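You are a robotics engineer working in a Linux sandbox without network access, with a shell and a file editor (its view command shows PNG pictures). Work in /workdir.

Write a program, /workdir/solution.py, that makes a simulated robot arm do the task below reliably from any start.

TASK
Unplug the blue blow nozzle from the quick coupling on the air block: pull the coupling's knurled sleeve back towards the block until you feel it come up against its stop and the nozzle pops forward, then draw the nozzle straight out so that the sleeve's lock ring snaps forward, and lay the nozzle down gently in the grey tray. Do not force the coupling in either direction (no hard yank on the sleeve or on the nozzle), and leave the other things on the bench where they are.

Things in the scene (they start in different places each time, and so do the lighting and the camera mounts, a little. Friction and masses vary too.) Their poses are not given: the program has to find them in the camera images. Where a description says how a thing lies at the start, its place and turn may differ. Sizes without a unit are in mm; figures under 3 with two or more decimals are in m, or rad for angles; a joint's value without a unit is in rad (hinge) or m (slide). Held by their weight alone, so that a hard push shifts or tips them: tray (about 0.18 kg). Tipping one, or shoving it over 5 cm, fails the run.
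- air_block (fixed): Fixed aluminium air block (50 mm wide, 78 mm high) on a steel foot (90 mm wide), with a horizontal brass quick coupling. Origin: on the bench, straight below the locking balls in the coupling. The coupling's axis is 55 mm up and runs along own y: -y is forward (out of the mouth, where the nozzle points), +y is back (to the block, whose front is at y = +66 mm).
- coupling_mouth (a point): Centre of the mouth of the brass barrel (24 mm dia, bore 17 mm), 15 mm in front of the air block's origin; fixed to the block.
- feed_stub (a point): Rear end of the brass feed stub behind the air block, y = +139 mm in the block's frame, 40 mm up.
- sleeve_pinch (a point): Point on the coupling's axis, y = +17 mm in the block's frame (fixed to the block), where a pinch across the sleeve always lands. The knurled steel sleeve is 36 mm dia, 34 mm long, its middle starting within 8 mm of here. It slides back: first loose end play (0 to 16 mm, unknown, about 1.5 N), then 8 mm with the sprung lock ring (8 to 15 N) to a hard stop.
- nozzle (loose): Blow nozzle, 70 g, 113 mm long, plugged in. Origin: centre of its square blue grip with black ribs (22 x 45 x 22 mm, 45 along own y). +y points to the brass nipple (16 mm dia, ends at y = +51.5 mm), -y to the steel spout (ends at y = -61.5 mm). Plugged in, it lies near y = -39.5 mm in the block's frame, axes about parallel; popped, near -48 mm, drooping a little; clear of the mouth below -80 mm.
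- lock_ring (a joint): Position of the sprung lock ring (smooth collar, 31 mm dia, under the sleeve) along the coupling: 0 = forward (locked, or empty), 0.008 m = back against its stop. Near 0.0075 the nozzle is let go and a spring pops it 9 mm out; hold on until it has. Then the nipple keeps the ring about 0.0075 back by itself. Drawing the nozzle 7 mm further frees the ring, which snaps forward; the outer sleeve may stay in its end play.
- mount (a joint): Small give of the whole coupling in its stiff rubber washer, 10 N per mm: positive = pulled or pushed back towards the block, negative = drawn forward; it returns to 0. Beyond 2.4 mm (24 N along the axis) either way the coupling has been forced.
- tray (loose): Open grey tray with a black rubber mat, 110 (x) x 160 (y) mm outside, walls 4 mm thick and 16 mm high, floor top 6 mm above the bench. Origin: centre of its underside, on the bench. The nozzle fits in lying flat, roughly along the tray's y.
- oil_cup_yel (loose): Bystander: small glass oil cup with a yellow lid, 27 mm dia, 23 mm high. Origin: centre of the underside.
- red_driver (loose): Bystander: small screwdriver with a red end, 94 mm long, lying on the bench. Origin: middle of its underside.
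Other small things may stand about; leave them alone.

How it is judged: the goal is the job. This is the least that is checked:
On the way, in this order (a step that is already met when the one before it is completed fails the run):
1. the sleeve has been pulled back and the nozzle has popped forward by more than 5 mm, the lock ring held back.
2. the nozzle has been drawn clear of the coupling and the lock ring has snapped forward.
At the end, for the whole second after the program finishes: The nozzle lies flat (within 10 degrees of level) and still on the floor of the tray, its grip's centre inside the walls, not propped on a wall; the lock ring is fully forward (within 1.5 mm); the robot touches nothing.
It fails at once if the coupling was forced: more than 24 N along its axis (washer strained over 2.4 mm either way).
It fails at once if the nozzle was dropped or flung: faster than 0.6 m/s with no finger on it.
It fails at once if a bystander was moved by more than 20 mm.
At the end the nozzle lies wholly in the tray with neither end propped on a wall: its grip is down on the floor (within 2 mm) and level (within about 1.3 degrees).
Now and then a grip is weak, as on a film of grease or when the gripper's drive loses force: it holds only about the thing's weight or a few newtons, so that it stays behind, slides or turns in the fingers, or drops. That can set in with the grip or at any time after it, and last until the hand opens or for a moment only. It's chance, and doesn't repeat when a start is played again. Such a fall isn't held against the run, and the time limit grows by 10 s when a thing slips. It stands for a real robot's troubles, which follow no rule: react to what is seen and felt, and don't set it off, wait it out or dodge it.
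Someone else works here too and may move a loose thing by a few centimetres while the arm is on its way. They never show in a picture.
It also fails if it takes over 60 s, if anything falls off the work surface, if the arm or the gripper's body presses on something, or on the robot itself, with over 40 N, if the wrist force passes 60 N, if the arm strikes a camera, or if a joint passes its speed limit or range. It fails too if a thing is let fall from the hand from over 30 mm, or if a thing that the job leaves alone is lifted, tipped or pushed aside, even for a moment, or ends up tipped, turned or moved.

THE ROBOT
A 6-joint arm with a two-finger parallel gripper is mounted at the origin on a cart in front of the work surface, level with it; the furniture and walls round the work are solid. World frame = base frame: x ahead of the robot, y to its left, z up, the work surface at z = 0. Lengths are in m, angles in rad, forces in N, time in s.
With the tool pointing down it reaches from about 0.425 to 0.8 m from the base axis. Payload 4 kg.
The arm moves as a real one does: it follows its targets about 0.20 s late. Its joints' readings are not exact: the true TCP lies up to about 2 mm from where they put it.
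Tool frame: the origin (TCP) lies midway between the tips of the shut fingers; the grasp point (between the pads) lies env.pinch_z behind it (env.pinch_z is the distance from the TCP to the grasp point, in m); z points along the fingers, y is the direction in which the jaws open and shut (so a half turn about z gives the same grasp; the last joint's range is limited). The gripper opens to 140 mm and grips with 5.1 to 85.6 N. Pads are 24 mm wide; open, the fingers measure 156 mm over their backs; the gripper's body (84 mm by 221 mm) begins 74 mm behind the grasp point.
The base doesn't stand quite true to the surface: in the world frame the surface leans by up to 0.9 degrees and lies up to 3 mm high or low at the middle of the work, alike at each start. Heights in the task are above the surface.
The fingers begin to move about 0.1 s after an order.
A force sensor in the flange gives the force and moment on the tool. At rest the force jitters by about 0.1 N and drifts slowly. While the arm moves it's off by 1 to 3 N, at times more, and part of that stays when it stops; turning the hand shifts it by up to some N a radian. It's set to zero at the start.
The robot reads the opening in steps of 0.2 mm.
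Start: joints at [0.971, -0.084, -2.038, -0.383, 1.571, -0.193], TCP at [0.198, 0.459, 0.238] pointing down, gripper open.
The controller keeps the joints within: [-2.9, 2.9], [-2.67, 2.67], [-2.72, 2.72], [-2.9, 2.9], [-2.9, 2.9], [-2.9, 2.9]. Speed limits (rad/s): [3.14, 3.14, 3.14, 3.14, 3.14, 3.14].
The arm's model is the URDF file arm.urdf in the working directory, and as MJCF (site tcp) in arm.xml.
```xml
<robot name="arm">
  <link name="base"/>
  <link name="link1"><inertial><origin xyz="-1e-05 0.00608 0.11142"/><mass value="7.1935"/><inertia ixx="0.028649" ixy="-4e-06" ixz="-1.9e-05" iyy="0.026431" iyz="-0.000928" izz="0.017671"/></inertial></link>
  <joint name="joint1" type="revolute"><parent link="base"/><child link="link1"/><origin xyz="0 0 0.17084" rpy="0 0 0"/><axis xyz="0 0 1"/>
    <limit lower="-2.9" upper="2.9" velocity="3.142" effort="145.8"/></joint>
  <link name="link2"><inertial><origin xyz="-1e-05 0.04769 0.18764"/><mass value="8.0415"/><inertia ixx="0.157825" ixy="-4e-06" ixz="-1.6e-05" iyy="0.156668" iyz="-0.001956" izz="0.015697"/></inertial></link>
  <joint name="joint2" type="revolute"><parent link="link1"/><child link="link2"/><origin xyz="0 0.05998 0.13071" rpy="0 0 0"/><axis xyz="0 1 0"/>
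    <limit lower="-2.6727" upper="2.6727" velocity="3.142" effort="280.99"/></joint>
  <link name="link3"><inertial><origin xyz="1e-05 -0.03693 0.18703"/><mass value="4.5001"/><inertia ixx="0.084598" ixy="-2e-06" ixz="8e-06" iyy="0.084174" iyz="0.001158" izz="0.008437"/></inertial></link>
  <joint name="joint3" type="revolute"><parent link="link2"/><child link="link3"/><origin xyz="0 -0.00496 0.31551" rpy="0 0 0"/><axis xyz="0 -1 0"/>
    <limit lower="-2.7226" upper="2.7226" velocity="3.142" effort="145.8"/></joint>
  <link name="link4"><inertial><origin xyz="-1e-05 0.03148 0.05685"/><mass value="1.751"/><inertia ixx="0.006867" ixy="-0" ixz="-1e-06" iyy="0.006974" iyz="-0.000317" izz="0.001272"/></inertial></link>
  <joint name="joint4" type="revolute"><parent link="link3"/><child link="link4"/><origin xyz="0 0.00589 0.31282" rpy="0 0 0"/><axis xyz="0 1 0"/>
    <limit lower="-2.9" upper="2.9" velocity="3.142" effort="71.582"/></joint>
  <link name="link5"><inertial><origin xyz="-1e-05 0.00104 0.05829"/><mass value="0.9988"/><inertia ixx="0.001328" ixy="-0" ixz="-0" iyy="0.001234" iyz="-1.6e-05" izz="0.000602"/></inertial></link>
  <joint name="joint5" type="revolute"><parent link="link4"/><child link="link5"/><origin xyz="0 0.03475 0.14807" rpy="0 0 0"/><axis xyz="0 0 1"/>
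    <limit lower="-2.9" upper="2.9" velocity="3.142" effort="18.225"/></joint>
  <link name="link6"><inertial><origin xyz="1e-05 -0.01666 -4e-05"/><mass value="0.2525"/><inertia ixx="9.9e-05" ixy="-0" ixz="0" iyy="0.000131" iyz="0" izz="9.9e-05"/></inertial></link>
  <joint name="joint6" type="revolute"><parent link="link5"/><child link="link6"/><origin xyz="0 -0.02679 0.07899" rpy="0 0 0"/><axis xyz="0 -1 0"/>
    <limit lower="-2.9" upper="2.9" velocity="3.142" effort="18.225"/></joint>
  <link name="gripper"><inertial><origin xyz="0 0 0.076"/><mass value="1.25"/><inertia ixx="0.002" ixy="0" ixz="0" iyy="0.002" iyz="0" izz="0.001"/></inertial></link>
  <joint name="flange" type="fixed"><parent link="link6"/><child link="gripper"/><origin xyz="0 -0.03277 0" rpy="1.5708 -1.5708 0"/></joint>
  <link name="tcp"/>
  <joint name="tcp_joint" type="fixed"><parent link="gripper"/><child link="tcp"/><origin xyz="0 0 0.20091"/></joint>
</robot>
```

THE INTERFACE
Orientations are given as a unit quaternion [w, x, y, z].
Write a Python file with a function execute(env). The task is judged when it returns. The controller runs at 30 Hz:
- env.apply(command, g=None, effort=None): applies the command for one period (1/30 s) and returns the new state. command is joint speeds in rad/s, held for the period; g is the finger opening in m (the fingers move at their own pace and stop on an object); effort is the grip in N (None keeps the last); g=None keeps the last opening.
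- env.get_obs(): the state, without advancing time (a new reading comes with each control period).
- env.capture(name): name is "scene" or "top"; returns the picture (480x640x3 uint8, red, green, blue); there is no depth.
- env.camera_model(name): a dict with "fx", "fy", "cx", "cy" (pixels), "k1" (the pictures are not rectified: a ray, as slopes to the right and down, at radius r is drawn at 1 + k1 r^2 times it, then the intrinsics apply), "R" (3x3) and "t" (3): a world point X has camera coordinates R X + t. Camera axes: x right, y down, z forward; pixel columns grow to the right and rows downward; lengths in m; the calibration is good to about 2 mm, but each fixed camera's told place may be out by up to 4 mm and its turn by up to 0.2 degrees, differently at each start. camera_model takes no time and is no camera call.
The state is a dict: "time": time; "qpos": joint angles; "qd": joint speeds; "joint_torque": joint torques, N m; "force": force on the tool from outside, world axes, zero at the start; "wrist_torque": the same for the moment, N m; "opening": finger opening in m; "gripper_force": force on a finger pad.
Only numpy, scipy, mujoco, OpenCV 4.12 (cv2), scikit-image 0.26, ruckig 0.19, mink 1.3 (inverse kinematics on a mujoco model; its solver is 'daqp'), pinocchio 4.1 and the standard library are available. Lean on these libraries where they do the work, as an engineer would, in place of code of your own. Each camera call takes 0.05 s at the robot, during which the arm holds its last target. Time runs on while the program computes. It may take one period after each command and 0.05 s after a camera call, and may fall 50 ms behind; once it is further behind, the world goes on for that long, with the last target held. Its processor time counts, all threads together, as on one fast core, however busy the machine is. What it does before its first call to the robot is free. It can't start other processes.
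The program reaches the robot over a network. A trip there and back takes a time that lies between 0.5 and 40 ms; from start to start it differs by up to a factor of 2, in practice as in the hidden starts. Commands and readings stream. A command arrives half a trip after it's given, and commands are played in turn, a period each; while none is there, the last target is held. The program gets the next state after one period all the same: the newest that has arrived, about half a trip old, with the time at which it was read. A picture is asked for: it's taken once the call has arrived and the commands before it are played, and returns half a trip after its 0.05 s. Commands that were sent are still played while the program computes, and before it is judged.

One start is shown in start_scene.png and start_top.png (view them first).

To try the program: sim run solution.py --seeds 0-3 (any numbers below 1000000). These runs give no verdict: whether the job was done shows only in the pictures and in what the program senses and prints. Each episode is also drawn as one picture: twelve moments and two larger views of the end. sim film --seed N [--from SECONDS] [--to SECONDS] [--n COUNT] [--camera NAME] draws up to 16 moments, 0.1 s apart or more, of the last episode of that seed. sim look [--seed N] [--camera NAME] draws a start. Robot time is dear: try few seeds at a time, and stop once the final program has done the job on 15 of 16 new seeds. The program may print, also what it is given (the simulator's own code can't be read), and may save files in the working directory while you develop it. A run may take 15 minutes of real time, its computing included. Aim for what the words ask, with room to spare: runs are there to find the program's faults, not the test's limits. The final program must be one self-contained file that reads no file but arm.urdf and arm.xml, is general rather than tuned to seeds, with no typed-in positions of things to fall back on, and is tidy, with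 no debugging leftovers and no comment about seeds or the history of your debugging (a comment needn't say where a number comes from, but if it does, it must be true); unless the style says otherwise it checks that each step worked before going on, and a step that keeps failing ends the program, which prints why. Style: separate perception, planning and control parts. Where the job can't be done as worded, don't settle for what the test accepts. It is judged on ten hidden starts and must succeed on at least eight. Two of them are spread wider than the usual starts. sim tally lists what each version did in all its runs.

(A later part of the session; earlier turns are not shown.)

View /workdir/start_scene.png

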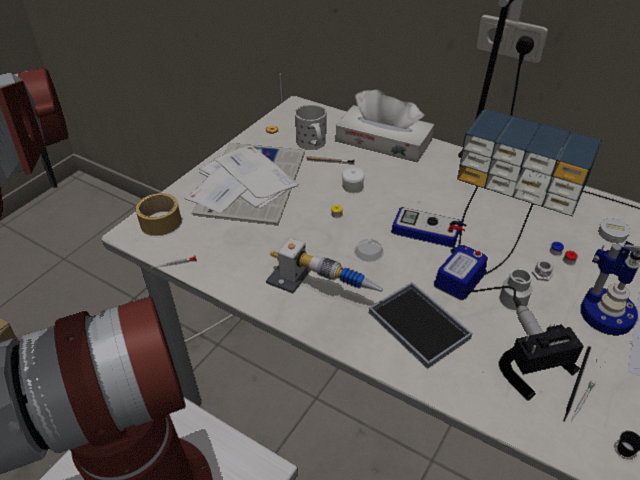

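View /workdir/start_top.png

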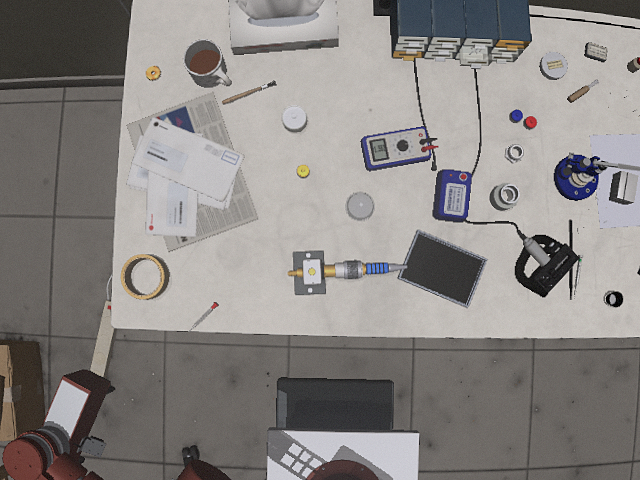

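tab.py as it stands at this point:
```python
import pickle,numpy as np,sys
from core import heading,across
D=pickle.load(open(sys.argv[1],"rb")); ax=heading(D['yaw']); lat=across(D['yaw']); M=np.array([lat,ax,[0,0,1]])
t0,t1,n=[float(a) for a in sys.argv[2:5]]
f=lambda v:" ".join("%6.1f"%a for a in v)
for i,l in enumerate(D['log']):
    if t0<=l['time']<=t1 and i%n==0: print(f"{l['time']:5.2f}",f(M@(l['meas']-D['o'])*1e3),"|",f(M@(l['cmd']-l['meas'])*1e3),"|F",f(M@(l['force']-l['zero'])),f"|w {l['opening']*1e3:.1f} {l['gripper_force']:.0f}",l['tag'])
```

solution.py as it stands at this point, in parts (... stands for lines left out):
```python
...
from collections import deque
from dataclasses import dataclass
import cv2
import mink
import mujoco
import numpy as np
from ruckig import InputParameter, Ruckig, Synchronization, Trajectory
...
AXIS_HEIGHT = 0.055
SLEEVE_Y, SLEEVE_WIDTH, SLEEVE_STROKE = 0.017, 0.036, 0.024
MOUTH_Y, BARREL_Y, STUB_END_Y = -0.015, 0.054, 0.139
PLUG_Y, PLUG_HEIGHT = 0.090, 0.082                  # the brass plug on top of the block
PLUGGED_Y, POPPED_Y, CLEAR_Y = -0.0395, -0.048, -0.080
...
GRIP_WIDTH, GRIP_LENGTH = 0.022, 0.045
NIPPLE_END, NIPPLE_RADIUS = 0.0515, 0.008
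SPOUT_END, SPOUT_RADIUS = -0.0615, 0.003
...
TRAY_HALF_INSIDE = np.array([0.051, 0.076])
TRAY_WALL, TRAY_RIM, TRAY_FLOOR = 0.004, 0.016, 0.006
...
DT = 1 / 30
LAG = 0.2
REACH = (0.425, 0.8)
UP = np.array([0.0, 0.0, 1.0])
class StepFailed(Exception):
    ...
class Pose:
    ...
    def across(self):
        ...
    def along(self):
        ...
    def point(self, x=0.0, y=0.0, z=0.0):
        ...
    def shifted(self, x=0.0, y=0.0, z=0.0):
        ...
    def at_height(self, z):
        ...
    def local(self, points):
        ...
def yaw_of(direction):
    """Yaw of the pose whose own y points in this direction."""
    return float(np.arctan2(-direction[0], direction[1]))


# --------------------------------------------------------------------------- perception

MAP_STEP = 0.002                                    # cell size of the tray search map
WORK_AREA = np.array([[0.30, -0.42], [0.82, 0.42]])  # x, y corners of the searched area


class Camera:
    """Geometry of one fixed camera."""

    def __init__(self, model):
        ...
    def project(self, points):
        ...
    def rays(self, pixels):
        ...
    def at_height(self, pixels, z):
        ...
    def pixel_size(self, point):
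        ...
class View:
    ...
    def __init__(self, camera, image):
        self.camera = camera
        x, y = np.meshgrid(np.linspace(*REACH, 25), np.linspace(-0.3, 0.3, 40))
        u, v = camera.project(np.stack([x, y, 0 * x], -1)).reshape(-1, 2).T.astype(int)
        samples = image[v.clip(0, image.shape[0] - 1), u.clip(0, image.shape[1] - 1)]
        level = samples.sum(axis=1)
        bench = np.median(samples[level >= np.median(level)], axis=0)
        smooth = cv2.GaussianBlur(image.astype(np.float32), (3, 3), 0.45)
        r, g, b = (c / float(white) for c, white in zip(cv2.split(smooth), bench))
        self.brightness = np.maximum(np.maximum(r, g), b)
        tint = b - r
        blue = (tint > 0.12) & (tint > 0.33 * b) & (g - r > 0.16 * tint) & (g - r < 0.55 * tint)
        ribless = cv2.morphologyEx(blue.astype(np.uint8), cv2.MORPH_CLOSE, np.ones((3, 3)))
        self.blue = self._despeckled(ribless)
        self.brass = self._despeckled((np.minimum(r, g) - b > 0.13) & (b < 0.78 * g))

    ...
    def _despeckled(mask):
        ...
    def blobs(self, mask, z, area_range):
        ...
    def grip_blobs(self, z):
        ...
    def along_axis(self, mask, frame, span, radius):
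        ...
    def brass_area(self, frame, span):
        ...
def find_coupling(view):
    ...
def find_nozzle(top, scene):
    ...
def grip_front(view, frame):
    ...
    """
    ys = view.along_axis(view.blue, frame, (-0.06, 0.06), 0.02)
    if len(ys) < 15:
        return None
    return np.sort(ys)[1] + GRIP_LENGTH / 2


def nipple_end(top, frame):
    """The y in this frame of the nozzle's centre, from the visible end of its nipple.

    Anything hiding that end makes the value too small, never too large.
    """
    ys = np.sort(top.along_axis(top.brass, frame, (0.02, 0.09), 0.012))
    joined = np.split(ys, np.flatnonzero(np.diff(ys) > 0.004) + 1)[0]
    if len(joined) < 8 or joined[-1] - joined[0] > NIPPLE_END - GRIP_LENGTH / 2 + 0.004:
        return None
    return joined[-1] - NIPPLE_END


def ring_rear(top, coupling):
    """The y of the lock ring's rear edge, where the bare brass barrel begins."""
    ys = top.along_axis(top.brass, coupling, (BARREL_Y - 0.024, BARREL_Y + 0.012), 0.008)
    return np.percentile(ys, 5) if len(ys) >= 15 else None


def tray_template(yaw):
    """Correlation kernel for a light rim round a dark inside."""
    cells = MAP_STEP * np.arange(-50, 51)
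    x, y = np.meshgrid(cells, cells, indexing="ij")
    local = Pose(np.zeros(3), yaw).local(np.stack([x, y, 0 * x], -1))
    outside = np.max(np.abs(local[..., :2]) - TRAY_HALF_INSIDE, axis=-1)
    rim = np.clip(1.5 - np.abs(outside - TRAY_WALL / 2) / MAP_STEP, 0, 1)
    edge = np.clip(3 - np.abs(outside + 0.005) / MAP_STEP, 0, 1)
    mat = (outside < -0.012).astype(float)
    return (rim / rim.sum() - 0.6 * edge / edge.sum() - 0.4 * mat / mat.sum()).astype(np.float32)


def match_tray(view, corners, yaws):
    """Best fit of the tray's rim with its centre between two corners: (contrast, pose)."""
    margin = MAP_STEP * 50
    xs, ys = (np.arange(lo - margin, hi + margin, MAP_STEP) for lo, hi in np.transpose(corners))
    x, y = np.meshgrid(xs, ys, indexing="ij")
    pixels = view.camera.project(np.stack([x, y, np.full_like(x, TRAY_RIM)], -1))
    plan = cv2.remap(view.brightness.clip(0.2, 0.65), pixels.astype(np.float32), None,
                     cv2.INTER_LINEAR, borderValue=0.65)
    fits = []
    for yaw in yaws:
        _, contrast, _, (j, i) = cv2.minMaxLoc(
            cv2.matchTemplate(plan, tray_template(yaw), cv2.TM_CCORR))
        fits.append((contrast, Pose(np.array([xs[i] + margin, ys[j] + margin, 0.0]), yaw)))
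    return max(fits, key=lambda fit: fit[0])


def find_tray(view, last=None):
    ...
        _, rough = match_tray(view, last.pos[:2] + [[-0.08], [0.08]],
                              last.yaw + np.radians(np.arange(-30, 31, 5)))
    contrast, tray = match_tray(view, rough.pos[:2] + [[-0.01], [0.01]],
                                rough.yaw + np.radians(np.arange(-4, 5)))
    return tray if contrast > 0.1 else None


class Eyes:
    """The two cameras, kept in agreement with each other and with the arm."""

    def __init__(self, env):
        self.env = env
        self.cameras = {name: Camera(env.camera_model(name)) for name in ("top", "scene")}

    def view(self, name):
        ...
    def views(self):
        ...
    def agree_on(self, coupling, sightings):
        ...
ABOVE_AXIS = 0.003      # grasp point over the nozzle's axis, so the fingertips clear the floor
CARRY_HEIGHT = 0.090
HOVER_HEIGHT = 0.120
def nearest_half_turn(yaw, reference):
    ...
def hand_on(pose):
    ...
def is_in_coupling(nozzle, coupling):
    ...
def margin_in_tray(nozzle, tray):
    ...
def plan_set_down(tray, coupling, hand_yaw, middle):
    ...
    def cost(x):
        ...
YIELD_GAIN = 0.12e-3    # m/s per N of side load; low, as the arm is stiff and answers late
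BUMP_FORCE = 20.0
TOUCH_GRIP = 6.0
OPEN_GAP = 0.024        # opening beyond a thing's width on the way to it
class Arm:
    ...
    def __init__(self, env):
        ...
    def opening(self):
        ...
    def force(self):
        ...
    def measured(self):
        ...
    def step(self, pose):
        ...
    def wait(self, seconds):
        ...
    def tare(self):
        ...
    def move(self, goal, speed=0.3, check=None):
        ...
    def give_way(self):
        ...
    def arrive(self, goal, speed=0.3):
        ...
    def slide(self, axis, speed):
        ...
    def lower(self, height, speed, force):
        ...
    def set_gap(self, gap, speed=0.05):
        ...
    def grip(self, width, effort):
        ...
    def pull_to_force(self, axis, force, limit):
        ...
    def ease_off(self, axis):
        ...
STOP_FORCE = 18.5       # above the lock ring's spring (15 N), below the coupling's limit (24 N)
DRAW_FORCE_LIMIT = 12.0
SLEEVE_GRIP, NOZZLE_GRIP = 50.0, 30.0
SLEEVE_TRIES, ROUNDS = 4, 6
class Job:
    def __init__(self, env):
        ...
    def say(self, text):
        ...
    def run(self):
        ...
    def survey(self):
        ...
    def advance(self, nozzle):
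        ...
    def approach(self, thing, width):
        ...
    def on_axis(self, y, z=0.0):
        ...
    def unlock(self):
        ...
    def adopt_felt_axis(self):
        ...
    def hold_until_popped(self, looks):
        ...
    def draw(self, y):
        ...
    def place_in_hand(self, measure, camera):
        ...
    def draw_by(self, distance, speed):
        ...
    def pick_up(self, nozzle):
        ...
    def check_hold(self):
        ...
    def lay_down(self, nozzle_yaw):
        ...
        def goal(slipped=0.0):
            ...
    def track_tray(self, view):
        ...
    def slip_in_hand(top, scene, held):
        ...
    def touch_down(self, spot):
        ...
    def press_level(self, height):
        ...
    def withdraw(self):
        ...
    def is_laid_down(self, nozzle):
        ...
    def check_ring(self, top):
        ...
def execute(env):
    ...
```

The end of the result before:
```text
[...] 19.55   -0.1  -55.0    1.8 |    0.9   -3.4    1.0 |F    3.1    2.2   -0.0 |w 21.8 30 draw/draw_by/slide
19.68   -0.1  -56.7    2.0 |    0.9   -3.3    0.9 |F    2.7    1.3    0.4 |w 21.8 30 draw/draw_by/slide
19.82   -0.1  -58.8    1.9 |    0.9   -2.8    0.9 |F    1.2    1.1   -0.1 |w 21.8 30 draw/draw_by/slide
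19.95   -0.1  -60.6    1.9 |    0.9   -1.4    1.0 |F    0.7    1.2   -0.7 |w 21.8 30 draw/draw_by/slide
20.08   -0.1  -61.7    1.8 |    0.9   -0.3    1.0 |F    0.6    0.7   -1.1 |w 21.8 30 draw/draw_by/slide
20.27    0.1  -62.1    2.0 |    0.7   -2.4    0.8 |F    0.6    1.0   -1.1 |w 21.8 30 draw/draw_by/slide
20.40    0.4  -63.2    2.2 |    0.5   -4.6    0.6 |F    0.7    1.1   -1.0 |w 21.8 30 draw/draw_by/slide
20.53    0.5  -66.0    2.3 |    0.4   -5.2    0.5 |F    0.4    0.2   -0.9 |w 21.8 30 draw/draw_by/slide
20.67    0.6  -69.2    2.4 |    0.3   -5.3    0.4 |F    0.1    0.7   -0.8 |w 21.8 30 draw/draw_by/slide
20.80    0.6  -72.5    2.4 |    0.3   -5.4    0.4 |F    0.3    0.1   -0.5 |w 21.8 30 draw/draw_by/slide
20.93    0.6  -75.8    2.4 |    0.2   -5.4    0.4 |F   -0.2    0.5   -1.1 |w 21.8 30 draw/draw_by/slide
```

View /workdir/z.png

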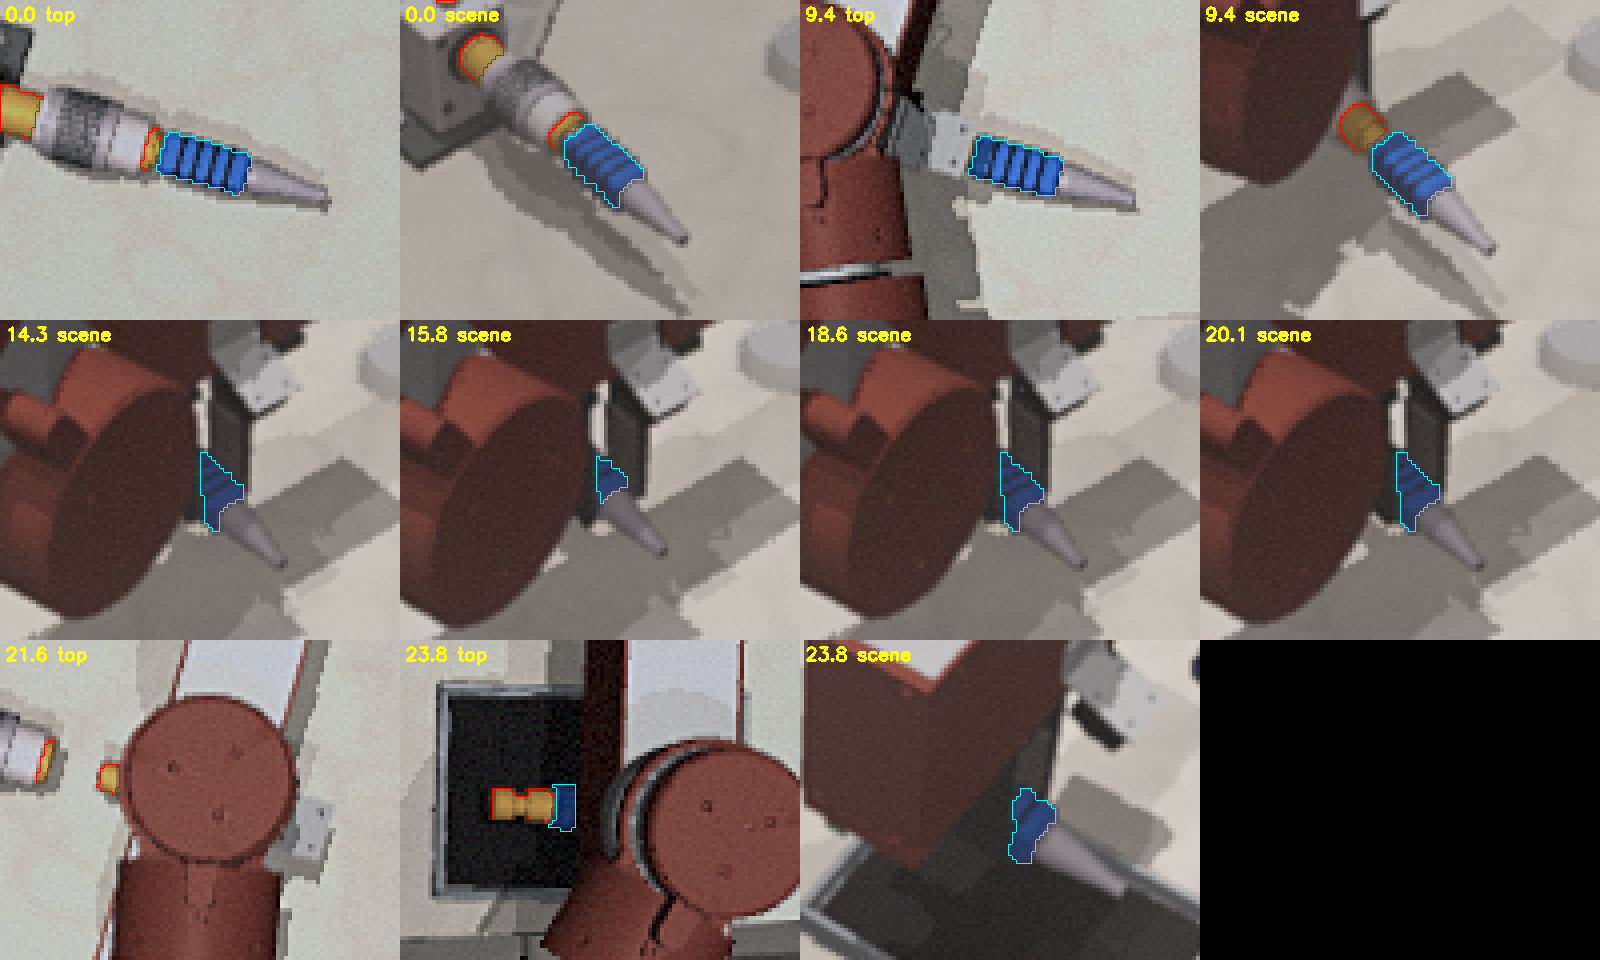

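```bash
cd /workdir; python tab.py data/r_17998572_1611.pkl 3.6 11.2 4 | cut -c1-135; echo; python tab.py data/r_17936000_1610.pkl 3.8 11.5 4 | cut -c1-135; python tab.py data/r_17936000_1610.pkl 21.5 24 3 | cut -c1-135
```

```text
 3.69   -4.4   16.9   -0.3 |    0.1    0.1    0.3 |F    0.2    0.1    0.1 |w 55.9 0 unlock/grip/set_gap
 3.83   -4.4   16.9   -0.4 |    0.2    0.1    0.4 |F    0.2    0.5    0.2 |w 50.7 0 unlock/grip/set_gap
 3.96   -4.4   16.9   -0.4 |    0.2    0.1    0.4 |F    1.2    0.3   -0.6 |w 45.3 1 unlock/grip/set_gap
 4.09   -3.3   16.2   -0.0 |   -1.0    0.8    0.0 |F   11.9    1.2   -9.1 |w 40.5 6 unlock/grip/set_gap
 4.22   -2.9   15.6   -0.1 |   -1.3    1.4    0.1 |F   11.8    1.4   -8.0 |w 40.3 6 unlock/grip/wait
 4.36   -2.9   15.6   -0.0 |   -1.4    1.4    0.0 |F   11.6    1.3   -8.0 |w 40.3 6 unlock/grip/wait
 4.49   -2.9   15.6   -0.0 |   -1.1    1.4    0.0 |F   11.6    1.6   -8.2 |w 40.3 6 unlock/grip/move
 4.62   -2.8   15.6   -0.1 |    0.7    1.4    0.1 |F   11.3    1.2   -8.7 |w 39.6 6 unlock/grip/move
 4.76   -1.6   15.6   -0.0 |   -0.5    1.4    0.0 |F   11.8    1.5   -8.7 |w 37.2 6 unlock/grip/wait
 4.89   -0.9   15.6   -0.1 |   -1.2    1.4    0.1 |F   11.4    1.5   -8.9 |w 36.3 6 unlock/grip/wait
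 5.03   -0.7   15.6   -0.0 |   -1.3    1.4   -0.0 |F   14.2    3.0  -13.1 |w 34.8 12 unlock/grip/slide
 5.16   -0.3   15.2    0.0 |   -1.5    1.8   -0.2 |F   12.5    1.1   -9.8 |w 34.6 37 unlock/grip/slide
 5.29   -0.2   15.3   -0.0 |   -1.4    1.7   -0.3 |F   10.7    0.5   -6.8 |w 34.6 50 unlock/grip/slide
 5.42   -0.1   15.4   -0.1 |   -1.3    1.6   -0.4 |F    8.5    0.0   -4.7 |w 34.4 50 unlock/grip/slide
 5.56   -0.0   15.5   -0.2 |   -1.3    1.5   -0.4 |F    6.9   -0.4   -2.7 |w 34.4 50 unlock/grip/slide
 5.69   -0.0   15.6   -0.2 |   -1.2    2.1   -0.4 |F    5.7   -1.1   -1.3 |w 34.4 50 unlock/pull_to_force/slide
 5.83    0.1   15.8   -0.2 |   -1.2    3.2   -0.4 |F    3.1   -1.6    1.5 |w 34.4 50 unlock/pull_to_force/slide
 5.96    0.1   16.8   -0.3 |   -1.2    3.5   -0.3 |F    3.5   -1.8    1.9 |w 34.4 50 unlock/pull_to_force/slide
 6.09    0.1   18.5   -0.3 |   -1.1    3.2   -0.3 |F    5.1   -1.5    1.2 |w 34.4 50 unlock/pull_to_force/slide
 6.22    0.1   19.5   -0.3 |   -1.0    3.5   -0.2 |F    3.1   -4.2    4.4 |w 34.4 50 unlock/pull_to_force/slide
 6.36    0.2   20.1   -0.4 |   -1.1    4.3   -0.0 |F    0.1   -7.9    7.5 |w 34.4 50 unlock/pull_to_force/slide
 6.49    0.3   20.6   -0.5 |   -1.2    5.0    0.2 |F   -1.6   -9.7    9.9 |w 34.4 50 unlock/pull_to_force/slide
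 6.62    0.3   21.5   -0.6 |   -1.2    5.1    0.4 |F   -1.8  -10.3   10.0 |w 34.4 50 unlock/pull_to_force/slide
 6.76    0.3   22.4   -0.6 |   -1.2    5.1    0.5 |F   -0.6   -9.6    8.0 |w 34.4 50 unlock/pull_to_force/slide
 6.89    0.2   23.4   -0.5 |   -1.2    5.2    0.6 |F    0.3   -9.7    7.4 |w 34.4 50 unlock/pull_to_force/slide
 7.03    0.2   24.2   -0.5 |   -1.2    5.5    0.8 |F    0.0  -10.3    6.9 |w 34.4 50 unlock/pull_to_force/slide
 7.16    0.2   24.9   -0.5 |   -1.2    5.7    0.9 |F    0.5  -10.5    6.7 |w 34.4 50 unlock/pull_to_force/slide
 7.29    0.2   25.8   -0.5 |   -1.2    5.8    1.0 |F    1.3  -10.3    6.0 |w 34.4 50 unlock/pull_to_force/slide
 7.42    0.2   26.7   -0.5 |   -1.1    5.9    1.1 |F    0.6  -10.6    5.7 |w 34.4 50 unlock/pull_to_force/slide
 7.56    0.3   27.3   -0.5 |   -1.2    6.2    1.2 |F   -0.3  -11.8    6.6 |w 34.4 50 unlock/pull_to_force/slide
 7.69    0.3   27.8   -0.6 |   -1.2    6.5    1.3 |F   -0.8  -13.1    7.2 |w 34.4 50 unlock/pull_to_force/slide
 7.83    0.3   28.3   -0.6 |   -1.2    6.6    1.5 |F   -0.6  -13.7    7.0 |w 34.4 50 unlock/pull_to_force/slide
 7.96    0.3   28.8   -0.6 |   -1.2    6.7    1.6 |F   -1.4  -13.5    7.0 |w 34.4 50 unlock/pull_to_force/slide
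 8.09    0.3   29.2   -0.6 |   -1.2    6.9    1.7 |F   -0.9  -14.0    6.5 |w 34.4 50 unlock/pull_to_force/slide
 8.22    0.3   29.6   -0.6 |   -1.2    7.0    1.8 |F   -0.9  -14.2    6.7 |w 34.4 50 unlock/pull_to_force/slide
 8.36    0.3   29.7   -0.6 |   -1.3    7.3    1.9 |F   -1.5  -15.1    7.0 |w 34.4 50 unlock/pull_to_force/slide
 8.49    0.3   29.9   -0.6 |   -1.3    7.6    2.1 |F   -1.7  -15.9    7.4 |w 34.4 50 unlock/pull_to_force/slide
 8.62    0.3   30.0   -0.7 |   -1.3    7.7    2.2 |F   -1.3  -16.7    6.9 |w 34.4 50 unlock/pull_to_force/slide
 8.76    0.3   30.1   -0.7 |   -1.4    7.9    2.3 |F   -1.3  -17.4    6.5 |w 34.4 50 unlock/pull_to_force/slide
 8.89    0.3   30.1   -0.7 |   -1.4    8.2    2.4 |F   -1.4  -17.8    6.4 |w 34.4 50 unlock/pull_to_force/slide
 9.03    0.3   30.2   -0.7 |   -1.4    8.4    2.5 |F   -1.1  -17.9    5.9 |w 34.4 50 unlock/pull_to_force/slide
 9.16    0.3   30.2   -0.7 |   -1.4    8.6    2.6 |F   -0.8  -18.4    5.7 |w 34.4 50 unlock/pull_to_force/slide
 9.29    0.3   30.3   -0.7 |   -1.4    8.6    2.7 |F   -0.6  -18.7    5.5 |w 34.4 50 unlock/hold_until_popped/slide
 9.53    0.3   30.3   -0.7 |   -1.4    8.3    2.8 |F   -0.2  -19.1    5.5 |w 34.4 50 unlock/ease_off/slide
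 9.66    0.3   30.3   -0.7 |   -1.4    7.2    2.9 |F   -0.2  -18.9    5.6 |w 34.4 50 unlock/ease_off/slide
 9.79    0.3   30.3   -0.7 |   -1.4    6.2    3.0 |F    0.5  -18.2    5.6 |w 34.4 50 unlock/ease_off/slide
 9.93    0.2   29.9   -0.6 |   -1.3    5.5    2.9 |F    2.8  -15.2    2.7 |w 34.4 50 unlock/ease_off/slide
10.06    0.1   29.4   -0.5 |   -1.2    4.9    2.9 |F    4.8  -12.8   -0.7 |w 34.4 50 unlock/ease_off/slide
10.19    0.1   28.8   -0.4 |   -1.1    4.5    2.8 |F    5.5  -11.9   -1.6 |w 34.4 50 unlock/ease_off/slide
10.32    0.1   28.0   -0.4 |   -1.0    4.2    2.7 |F    6.5  -11.1   -3.0 |w 34.6 50 unlock/ease_off/slide
10.46    0.1   27.4   -0.3 |   -0.8    3.8    2.6 |F    7.1   -9.6   -4.0 |w 34.6 50 unlock/ease_off/slide
10.59    0.1   26.9   -0.3 |   -0.7    3.2    2.5 |F    8.0   -7.9   -5.2 |w 34.6 50 unlock/ease_off/slide
10.72    0.0   26.4   -0.2 |   -0.6    2.9    2.4 |F    8.6   -6.4   -6.4 |w 34.6 50 unlock/set_gap
10.86    0.0   26.0   -0.2 |   -0.6    3.3    2.4 |F    6.2   -5.3   -4.7 |w 35.7 3 unlock/set_gap
10.99   -2.3   30.1    0.1 |    1.8   -0.8    2.1 |F   -1.0    0.8   -0.4 |w 44.2 0 unlock/set_gap
11.12   -1.9   29.7    0.6 |    1.3   -0.4    1.6 |F   -1.1    0.2    0.0 |w 52.7 0 unlock/wait

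 3.87   -1.6   17.0   -0.4 |    0.2    0.0    0.4 |F   -0.4    0.4    0.3 |w 47.9 0 unlock/grip/set_gap
 4.00   -1.6   17.0   -0.4 |    0.2    0.0    0.4 |F   -0.1    0.5    0.2 |w 42.5 0 unlock/grip/set_gap
 4.13   -1.3   17.0   -0.3 |   -0.1    0.0    0.3 |F    9.1   -0.0   -6.4 |w 37.4 5 unlock/grip/set_gap
 4.27   -0.8   16.9   -0.0 |   -0.6    0.1    0.0 |F   12.4    0.5   -8.4 |w 36.3 6 unlock/grip/wait
 4.40   -0.8   16.9   -0.0 |   -0.6    0.1    0.0 |F   11.9    0.2   -8.1 |w 36.3 6 unlock/grip/wait
 4.53   -0.4   16.9    0.1 |   -0.8    0.1   -0.3 |F   15.3    0.0  -11.9 |w 34.6 25 unlock/grip/slide
 4.67   -0.3   16.9    0.1 |   -0.7    0.1   -0.5 |F   13.7    0.4   -8.8 |w 34.4 50 unlock/grip/slide
 4.80   -0.2   16.9    0.0 |   -0.5    0.1   -0.5 |F   10.1    0.6   -4.8 |w 34.4 50 unlock/grip/slide
 4.93   -0.1   16.9   -0.0 |   -0.5    0.1   -0.5 |F    7.0    0.9   -1.2 |w 34.4 50 unlock/grip/slide
 5.07   -0.0   16.9   -0.1 |   -0.5    0.1   -0.4 |F    5.0    0.9    1.5 |w 34.4 50 unlock/grip/slide
 5.20    0.0   16.9   -0.1 |   -0.4    1.4   -0.4 |F    3.4    1.0    2.9 |w 34.4 50 unlock/pull_to_force/slide
 5.33    0.1   17.1   -0.2 |   -0.4    2.6   -0.3 |F    3.4    0.1    4.0 |w 34.4 50 unlock/pull_to_force/slide
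 5.47    0.1   17.6   -0.2 |   -0.4    3.4   -0.2 |F    3.4   -1.1    4.7 |w 34.4 50 unlock/pull_to_force/slide
 5.60    0.1   19.2   -0.2 |   -0.3    3.1   -0.1 |F    4.0   -1.5    5.2 |w 34.4 50 unlock/pull_to_force/slide
 5.73    0.1   20.9   -0.2 |   -0.3    2.8   -0.0 |F    4.1   -1.5    5.8 |w 34.4 50 unlock/pull_to_force/slide
 5.87    0.1   21.8   -0.2 |   -0.2    3.2    0.0 |F    5.2   -3.5    4.2 |w 34.4 50 unlock/pull_to_force/slide
 6.00    0.1   22.1   -0.2 |   -0.1    4.2    0.1 |F    5.0   -5.5    2.9 |w 34.4 50 unlock/pull_to_force/slide
 6.13    0.1   22.5   -0.2 |   -0.1    5.2    0.2 |F    5.7   -7.1    2.3 |w 34.4 50 unlock/pull_to_force/slide
 6.27    0.2   22.8   -0.3 |   -0.0    6.1    0.3 |F    5.5   -8.5    2.2 |w 34.4 50 unlock/pull_to_force/slide
 6.40    0.2   23.7   -0.3 |    0.0    6.4    0.3 |F    5.3   -9.2    2.3 |w 34.4 50 unlock/pull_to_force/slide
 6.53    0.2   24.9   -0.3 |    0.1    6.3    0.4 |F    4.2   -8.6    3.5 |w 34.4 50 unlock/pull_to_force/slide
 6.67    0.2   26.1   -0.3 |    0.2    6.3    0.4 |F    4.6   -9.0    3.7 |w 34.4 50 unlock/pull_to_force/slide
 6.80    0.3   27.0   -0.3 |    0.2    6.5    0.5 |F    4.0   -9.8    3.1 |w 34.4 50 unlock/pull_to_force/slide
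 6.93    0.3   28.2   -0.3 |    0.2    6.5    0.5 |F    3.7   -8.9    3.4 |w 34.4 50 unlock/pull_to_force/slide
 7.07    0.3   29.1   -0.3 |    0.3    6.6    0.6 |F    3.7  -10.8    3.2 |w 34.4 50 unlock/pull_to_force/slide
 7.20    0.3   29.6   -0.3 |    0.3    7.0    0.6 |F    3.9  -11.6    2.7 |w 34.4 50 unlock/pull_to_force/slide
 7.33    0.3   30.1   -0.3 |    0.4    7.3    0.7 |F    3.4  -12.7    2.5 |w 34.4 50 unlock/pull_to_force/slide
 7.47    0.4   30.5   -0.3 |    0.4    7.6    0.7 |F    3.4  -13.0    2.3 |w 34.4 50 unlock/pull_to_force/slide
 7.60    0.4   31.0   -0.3 |    0.4    7.7    0.8 |F    3.3  -13.8    2.6 |w 34.4 50 unlock/pull_to_force/slide
 7.73    0.4   31.5   -0.3 |    0.5    7.8    0.8 |F    3.4  -14.2    2.8 |w 34.4 50 unlock/pull_to_force/slide
 7.87    0.4   31.8   -0.3 |    0.5    8.0    0.9 |F    3.3  -14.7    2.4 |w 34.4 50 unlock/pull_to_force/slide
 8.00    0.4   32.0   -0.3 |    0.6    8.3    0.9 |F    3.2  -15.2    2.2 |w 34.4 50 unlock/pull_to_force/slide
 8.13    0.4   32.1   -0.4 |    0.6    8.5    1.0 |F    3.0  -16.2    2.1 |w 34.4 50 unlock/pull_to_force/slide
 8.27    0.5   32.2   -0.4 |    0.6    8.7    1.0 |F    3.2  -16.6    1.9 |w 34.4 50 unlock/pull_to_force/slide
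 8.40    0.4   32.3   -0.4 |    0.7    8.9    1.1 |F    3.0  -17.1    1.9 |w 34.4 50 unlock/pull_to_force/slide
 8.53    0.5   32.4   -0.4 |    0.7    9.1    1.1 |F    2.8  -17.4    1.7 |w 34.4 50 unlock/pull_to_force/slide
 8.67    0.5   32.4   -0.4 |    0.8    9.3    1.1 |F    2.7  -17.7    1.8 |w 34.4 50 unlock/pull_to_force/slide
 8.80    0.5   32.5   -0.4 |    0.8    9.5    1.2 |F    2.5  -17.8    1.8 |w 34.4 50 unlock/pull_to_force/slide
 8.93    0.5   32.6   -0.4 |    0.8    9.7    1.2 |F    2.5  -18.2    1.7 |w 34.4 50 unlock/pull_to_force/slide
 9.07    0.5   32.6   -0.4 |    0.8    9.7    1.2 |F    2.5  -18.3    1.5 |w 34.4 50 unlock/hold_until_popped/slide
 9.20    0.5   32.7   -0.4 |    0.9    9.7    1.3 |F    2.2  -18.9    1.3 |w 34.4 50 unlock/hold_until_popped/slide
 9.43    0.6   32.7   -0.4 |    0.9    8.6    1.3 |F    2.0  -18.7    1.8 |w 34.4 50 unlock/ease_off/slide
 9.57    0.5   32.7   -0.4 |    0.9    7.5    1.3 |F    1.7  -18.6    2.4 |w 34.4 50 unlock/ease_off/slide
 9.70    0.6   32.4   -0.4 |    0.9    6.7    1.4 |F   -0.3  -16.8    4.1 |w 34.4 50 unlock/ease_off/slide
 9.83    0.6   32.2   -0.5 |    0.9    5.9    1.5 |F   -1.8  -15.3    6.2 |w 34.4 50 unlock/ease_off/slide
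 9.97    0.6   32.0   -0.5 |    0.8    5.0    1.6 |F   -2.5  -14.0    8.1 |w 34.4 50 unlock/ease_off/slide
10.10    0.6   31.7   -0.4 |    0.8    4.2    1.7 |F   -1.3  -12.1    6.9 |w 34.4 50 unlock/ease_off/slide
10.23    0.6   31.1   -0.4 |    0.8    3.8    1.7 |F   -0.4  -12.3    5.2 |w 34.4 50 unlock/ease_off/slide
10.37    0.5   30.4   -0.3 |    0.8    3.4    1.8 |F    0.2  -11.0    3.4 |w 34.4 50 unlock/ease_off/slide
10.50    0.5   29.9   -0.3 |    0.9    2.9    1.8 |F    0.9   -9.8    3.3 |w 34.4 50 unlock/ease_off/slide
10.63    0.5   29.5   -0.3 |    0.9    2.2    1.8 |F    1.4   -8.3    2.3 |w 34.4 50 unlock/ease_off/slide
10.77    0.5   29.1   -0.2 |    1.0    1.5    1.8 |F    2.1   -7.4    2.1 |w 34.4 50 unlock/ease_off/slide
10.90    0.5   28.7   -0.2 |    1.0    1.7    1.8 |F    1.9   -6.3    2.2 |w 34.4 50 unlock/set_gap
11.03    0.1   31.4   -0.6 |    1.4   -1.0    2.2 |F   -0.5    1.8   -0.4 |w 39.6 0 unlock/set_gap
11.17   -0.3   31.2   -0.7 |    1.7   -0.8    2.2 |F    0.1    0.9    0.2 |w 49.0 0 unlock/wait
11.30   -0.1   31.0   -0.2 |    1.5   -0.9    1.8 |F   -0.1    0.1   -0.5 |w 53.6 0 draw/move
11.43    0.2   30.8    0.3 |    1.1   -8.0    1.5 |F   -0.2    0.8   -0.3 |w 54.0 0 draw/move
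21.59  -59.5  -88.3  -18.3 |    0.7   -0.2   -3.7 |F   -1.0    0.3    0.2 |w 22.0 6 lay_down/touch_down/lower
21.69  -59.2  -88.4  -20.1 |    0.4   -0.1   -3.9 |F   -0.4    0.7    0.5 |w 22.0 6 lay_down/touch_down/lower
21.79  -59.2  -88.4  -22.1 |    0.4   -0.1   -3.9 |F   -0.3    0.5    0.5 |w 22.0 6 lay_down/touch_down/lower
21.89  -59.1  -88.4  -24.0 |    0.3   -0.1   -3.0 |F   -0.1    0.3    0.0 |w 22.0 6 lay_down/touch_down/lower
21.99  -59.2  -88.4  -25.9 |    0.4   -0.1   -1.1 |F   -0.6    0.7   -0.7 |w 22.0 6 lay_down/touch_down/lower
22.09  -59.3  -88.4  -26.9 |    0.4   -0.1   -0.1 |F   -0.6    0.3   -0.4 |w 22.0 6 lay_down/touch_down/wait
22.19  -59.1  -88.5  -27.1 |    0.3   -0.0    0.1 |F   -0.6    0.4    0.1 |w 22.0 6 lay_down/touch_down/wait
22.29  -59.1  -88.5  -27.2 |    0.2   -0.0    0.1 |F   -0.1   -0.0    0.4 |w 22.0 6 lay_down/touch_down/lower
22.39  -59.0  -88.5  -27.3 |    0.2   -0.0   -0.2 |F   -0.1    0.1    0.2 |w 22.0 6 lay_down/touch_down/lower
22.49  -59.1  -88.5  -27.5 |    0.2   -0.0   -0.5 |F   -0.3    0.1    0.2 |w 22.0 6 lay_down/touch_down/lower
22.59  -59.1  -88.5  -27.8 |    0.3   -0.0   -0.5 |F    0.0   -0.1    0.6 |w 22.0 6 lay_down/touch_down/lower
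22.69  -59.1  -88.5  -28.2 |    0.3   -0.0   -0.5 |F   -0.1   -0.1    0.6 |w 22.0 6 lay_down/touch_down/lower
22.79  -59.1  -88.4  -28.7 |    0.3   -0.1   -0.5 |F    0.2    0.3    0.5 |w 22.0 6 lay_down/touch_down/lower
22.89  -59.1  -88.4  -29.0 |    0.3   -0.0   -0.5 |F   -0.0    0.3    0.4 |w 22.0 6 lay_down/touch_down/lower
22.99  -59.1  -88.5  -29.5 |    0.3   -0.0   -0.5 |F    0.3    0.0    0.3 |w 22.0 6 lay_down/touch_down/lower
23.09  -59.1  -88.4  -29.9 |    0.3   -0.1   -0.5 |F   -0.2    0.3    1.6 |w 22.0 6 lay_down/touch_down/lower
23.19  -58.9  -88.5  -30.0 |   -0.1    0.0   -0.1 |F   -0.4    0.7    2.9 |w 22.0 6 lay_down/touch_down/lower/give_way
23.29  -58.7  -88.6  -30.1 |   -0.3    0.1    0.1 |F   -0.7    0.9    3.8 |w 22.0 6 lay_down/set_gap
23.39  -58.7  -88.6  -30.1 |   -0.3    0.1    0.1 |F    0.7    0.1    1.2 |w 22.6 0 lay_down/set_gap
23.49  -58.9  -88.5  -30.3 |   -0.1    0.1    0.3 |F    0.4    0.3    1.2 |w 25.2 0 lay_down/set_gap
23.59  -58.9  -88.5  -30.3 |   -0.1    0.1    0.3 |F    0.1    0.2    0.6 |w 28.1 0 lay_down/set_gap
23.69  -59.0  -88.5  -30.3 |   -0.0    0.0    0.3 |F   -0.0   -0.0    0.9 |w 31.1 0 lay_down/set_gap
23.79  -59.2  -88.4  -30.4 |    0.2   -0.1    0.5 |F   -0.1    0.4    0.9 |w 34.0 0 lay_down/wait
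23.89  -59.3  -88.4  -30.5 |    0.2   -0.1    0.5 |F    0.4    0.6    1.0 |w 35.7 0 lay_down/wait
23.99  -59.4  -88.4  -30.6 |    0.3   -0.1    0.6 |F   -0.1    0.3    1.3 |w 36.1 0 lay_down/wait
```

```bash
cd /workdir; python - <<'E'
s=open("solution.py").read()
def rep(a,b):
    global s
    assert s.count(a)==1,(s.count(a),a); s=s.replace(a,b)
def between(a,b,new):
    global s
    i=s.index(a); j=s.index(b,i); s=s[:i]+new+s[j:]

between("def nipple_end","def ring_rear",'''def nipple_end(top, frame):
    """The y in this frame of the nozzle's centre, from the visible end of its nipple.

    Anything hiding that end makes the value too small, never too large.
    """
    ys = np.sort(top.along_axis(top.brass, frame, (0.02, 0.09), 0.012))
    nearest = np.split(ys, np.flatnonzero(np.diff(ys) > 0.004) + 1)[0]
    if len(nearest) < 6 or nearest[0] > 0.07:
        return None
    return min(nearest[-1] - NIPPLE_END, nearest[0] - GRIP_LENGTH / 2)


''')
between("def match_tray","class Eyes",'''def match_tray(views, corners, yaws):
    """Best fit of the tray's rim with its centre between two corners: (contrast, pose).

    The views are laid over each other at the rim's height, so one fills in what another misses.
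    """
    margin = MAP_STEP * TEMPLATE_CELLS
    xs, ys = (np.arange(lo - margin, hi + margin, MAP_STEP) for lo, hi in np.transpose(corners))
    x, y = np.meshgrid(xs, ys, indexing="ij")
    grid = np.stack([x, y, np.full_like(x, TRAY_RIM)], -1)
    plan = np.mean([cv2.remap(view.shade, view.camera.project(grid).astype(np.float32), None,
                              cv2.INTER_LINEAR, borderMode=cv2.BORDER_REPLICATE)
                    for view in views], axis=0)
    fits = []
    for yaw in yaws:
        _, contrast, _, (j, i) = cv2.minMaxLoc(
            cv2.matchTemplate(plan, tray_template(yaw), cv2.TM_CCORR))
        fits.append((contrast, Pose(np.array([xs[i] + margin, ys[j] + margin, 0.0]), yaw)))
    return max(fits, key=lambda fit: fit[0])


def find_tray(views, last=None):
    """Pose of the tray, searched everywhere or within a hand's breadth of its last pose."""
    if last is None:
        _, rough = match_tray(views, WORK_AREA, np.radians(np.arange(-90, 90, 6)))
    else:
        _, rough = match_tray(views, last.pos[:2] + [[-0.08], [0.08]],
                              last.yaw + np.radians(np.arange(-30, 31, 5)))
    contrast, tray = match_tray(views, rough.pos[:2] + [[-0.01], [0.01]],
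                                rough.yaw + np.radians(np.arange(-4, 5)))
    return tray if contrast > 0.1 else None


''')
rep("np.arange(-50, 51)","np.arange(-TEMPLATE_CELLS, TEMPLATE_CELLS + 1)")
rep("WORK_AREA = np","TEMPLATE_CELLS = 50                                 # half size of the tray template\nWORK_AREA = np")
rep("self.brightness = np.maximum(np.maximum(r, g), b)","self.shade = np.maximum(np.maximum(r, g), b).clip(0.2, 0.65)")
open("solution.py","w").write(s)
E
cat > t2.py <<'E'
import pickle,glob,numpy as np,solution as S,cv2
np.set_printoptions(precision=1,suppress=True); ims=[]
for f in sorted(glob.glob("data/r_*.pkl")):
    D=pickle.load(open(f,"rb"))
    def V(p):
        c=S.Camera(D['cams'][p[1]]); c.eye=D['eyes'][p[1]]; return S.View(c,p[2])
    end=[V(p) for p in D['pics'][-2:]]; T=S.find_tray(end); hov=[p for p in D['pics'] if 'lay_down' in p[4]][:2]
    if len(hov)<2: continue
    vs=[V(p) for p in hov]; out=[]
    for sel in ([vs[0]],[vs[1]],vs):
        t=S.find_tray(sel,T.shifted(.02,.02))
        out.append(None if t is None else np.r_[(t.pos-T.pos)[:2]*1e3,np.degrees(t.yaw-T.yaw),100*S.match_tray(sel,t.pos[:2]+[[-.002],[.002]],[t.yaw])[0]])
    print(f,*out); r=[]
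    for p,v in zip(hov,vs):
        u=v.camera.project(T.pos).astype(int); r.append(p[2][u[1]-70:u[1]+50,u[0]-70:u[0]+70])
    ims.append(np.vstack(r))
cv2.imwrite("z.png",cv2.resize(np.hstack(ims[-6:])[...,::-1],None,fx=2.4,fy=2.4))
E
python t2.py
```

View /workdir/z.png

```text
data/r_17772734_1503.pkl [ 2.6  9.  -1.  16.7] [-1.4 -1.   0.  23. ] [-1.4  1.   0.  16.9]
data/r_17936000_1610.pkl [-3.   0.9 -1.  15.5] [-1.  -1.1  0.  18.1] [-1.   0.9  0.  16.6]
data/r_17936343_1614.pkl [ 0.   1.1 -1.  13. ] [ 0.   1.1  0.  22. ] [ 0.   1.1 -1.  17.4]
data/r_17945112_1612.pkl [-1.  10.9 -3.  16.7] [-1.   0.9  0.  23.7] [-1.   0.9  0.  17.5]
data/r_17998572_1611.pkl [-1.   2.9 -1.  16.2] [-1.  -1.1  0.  22.1] [-1.   0.9  0.  18. ]
```

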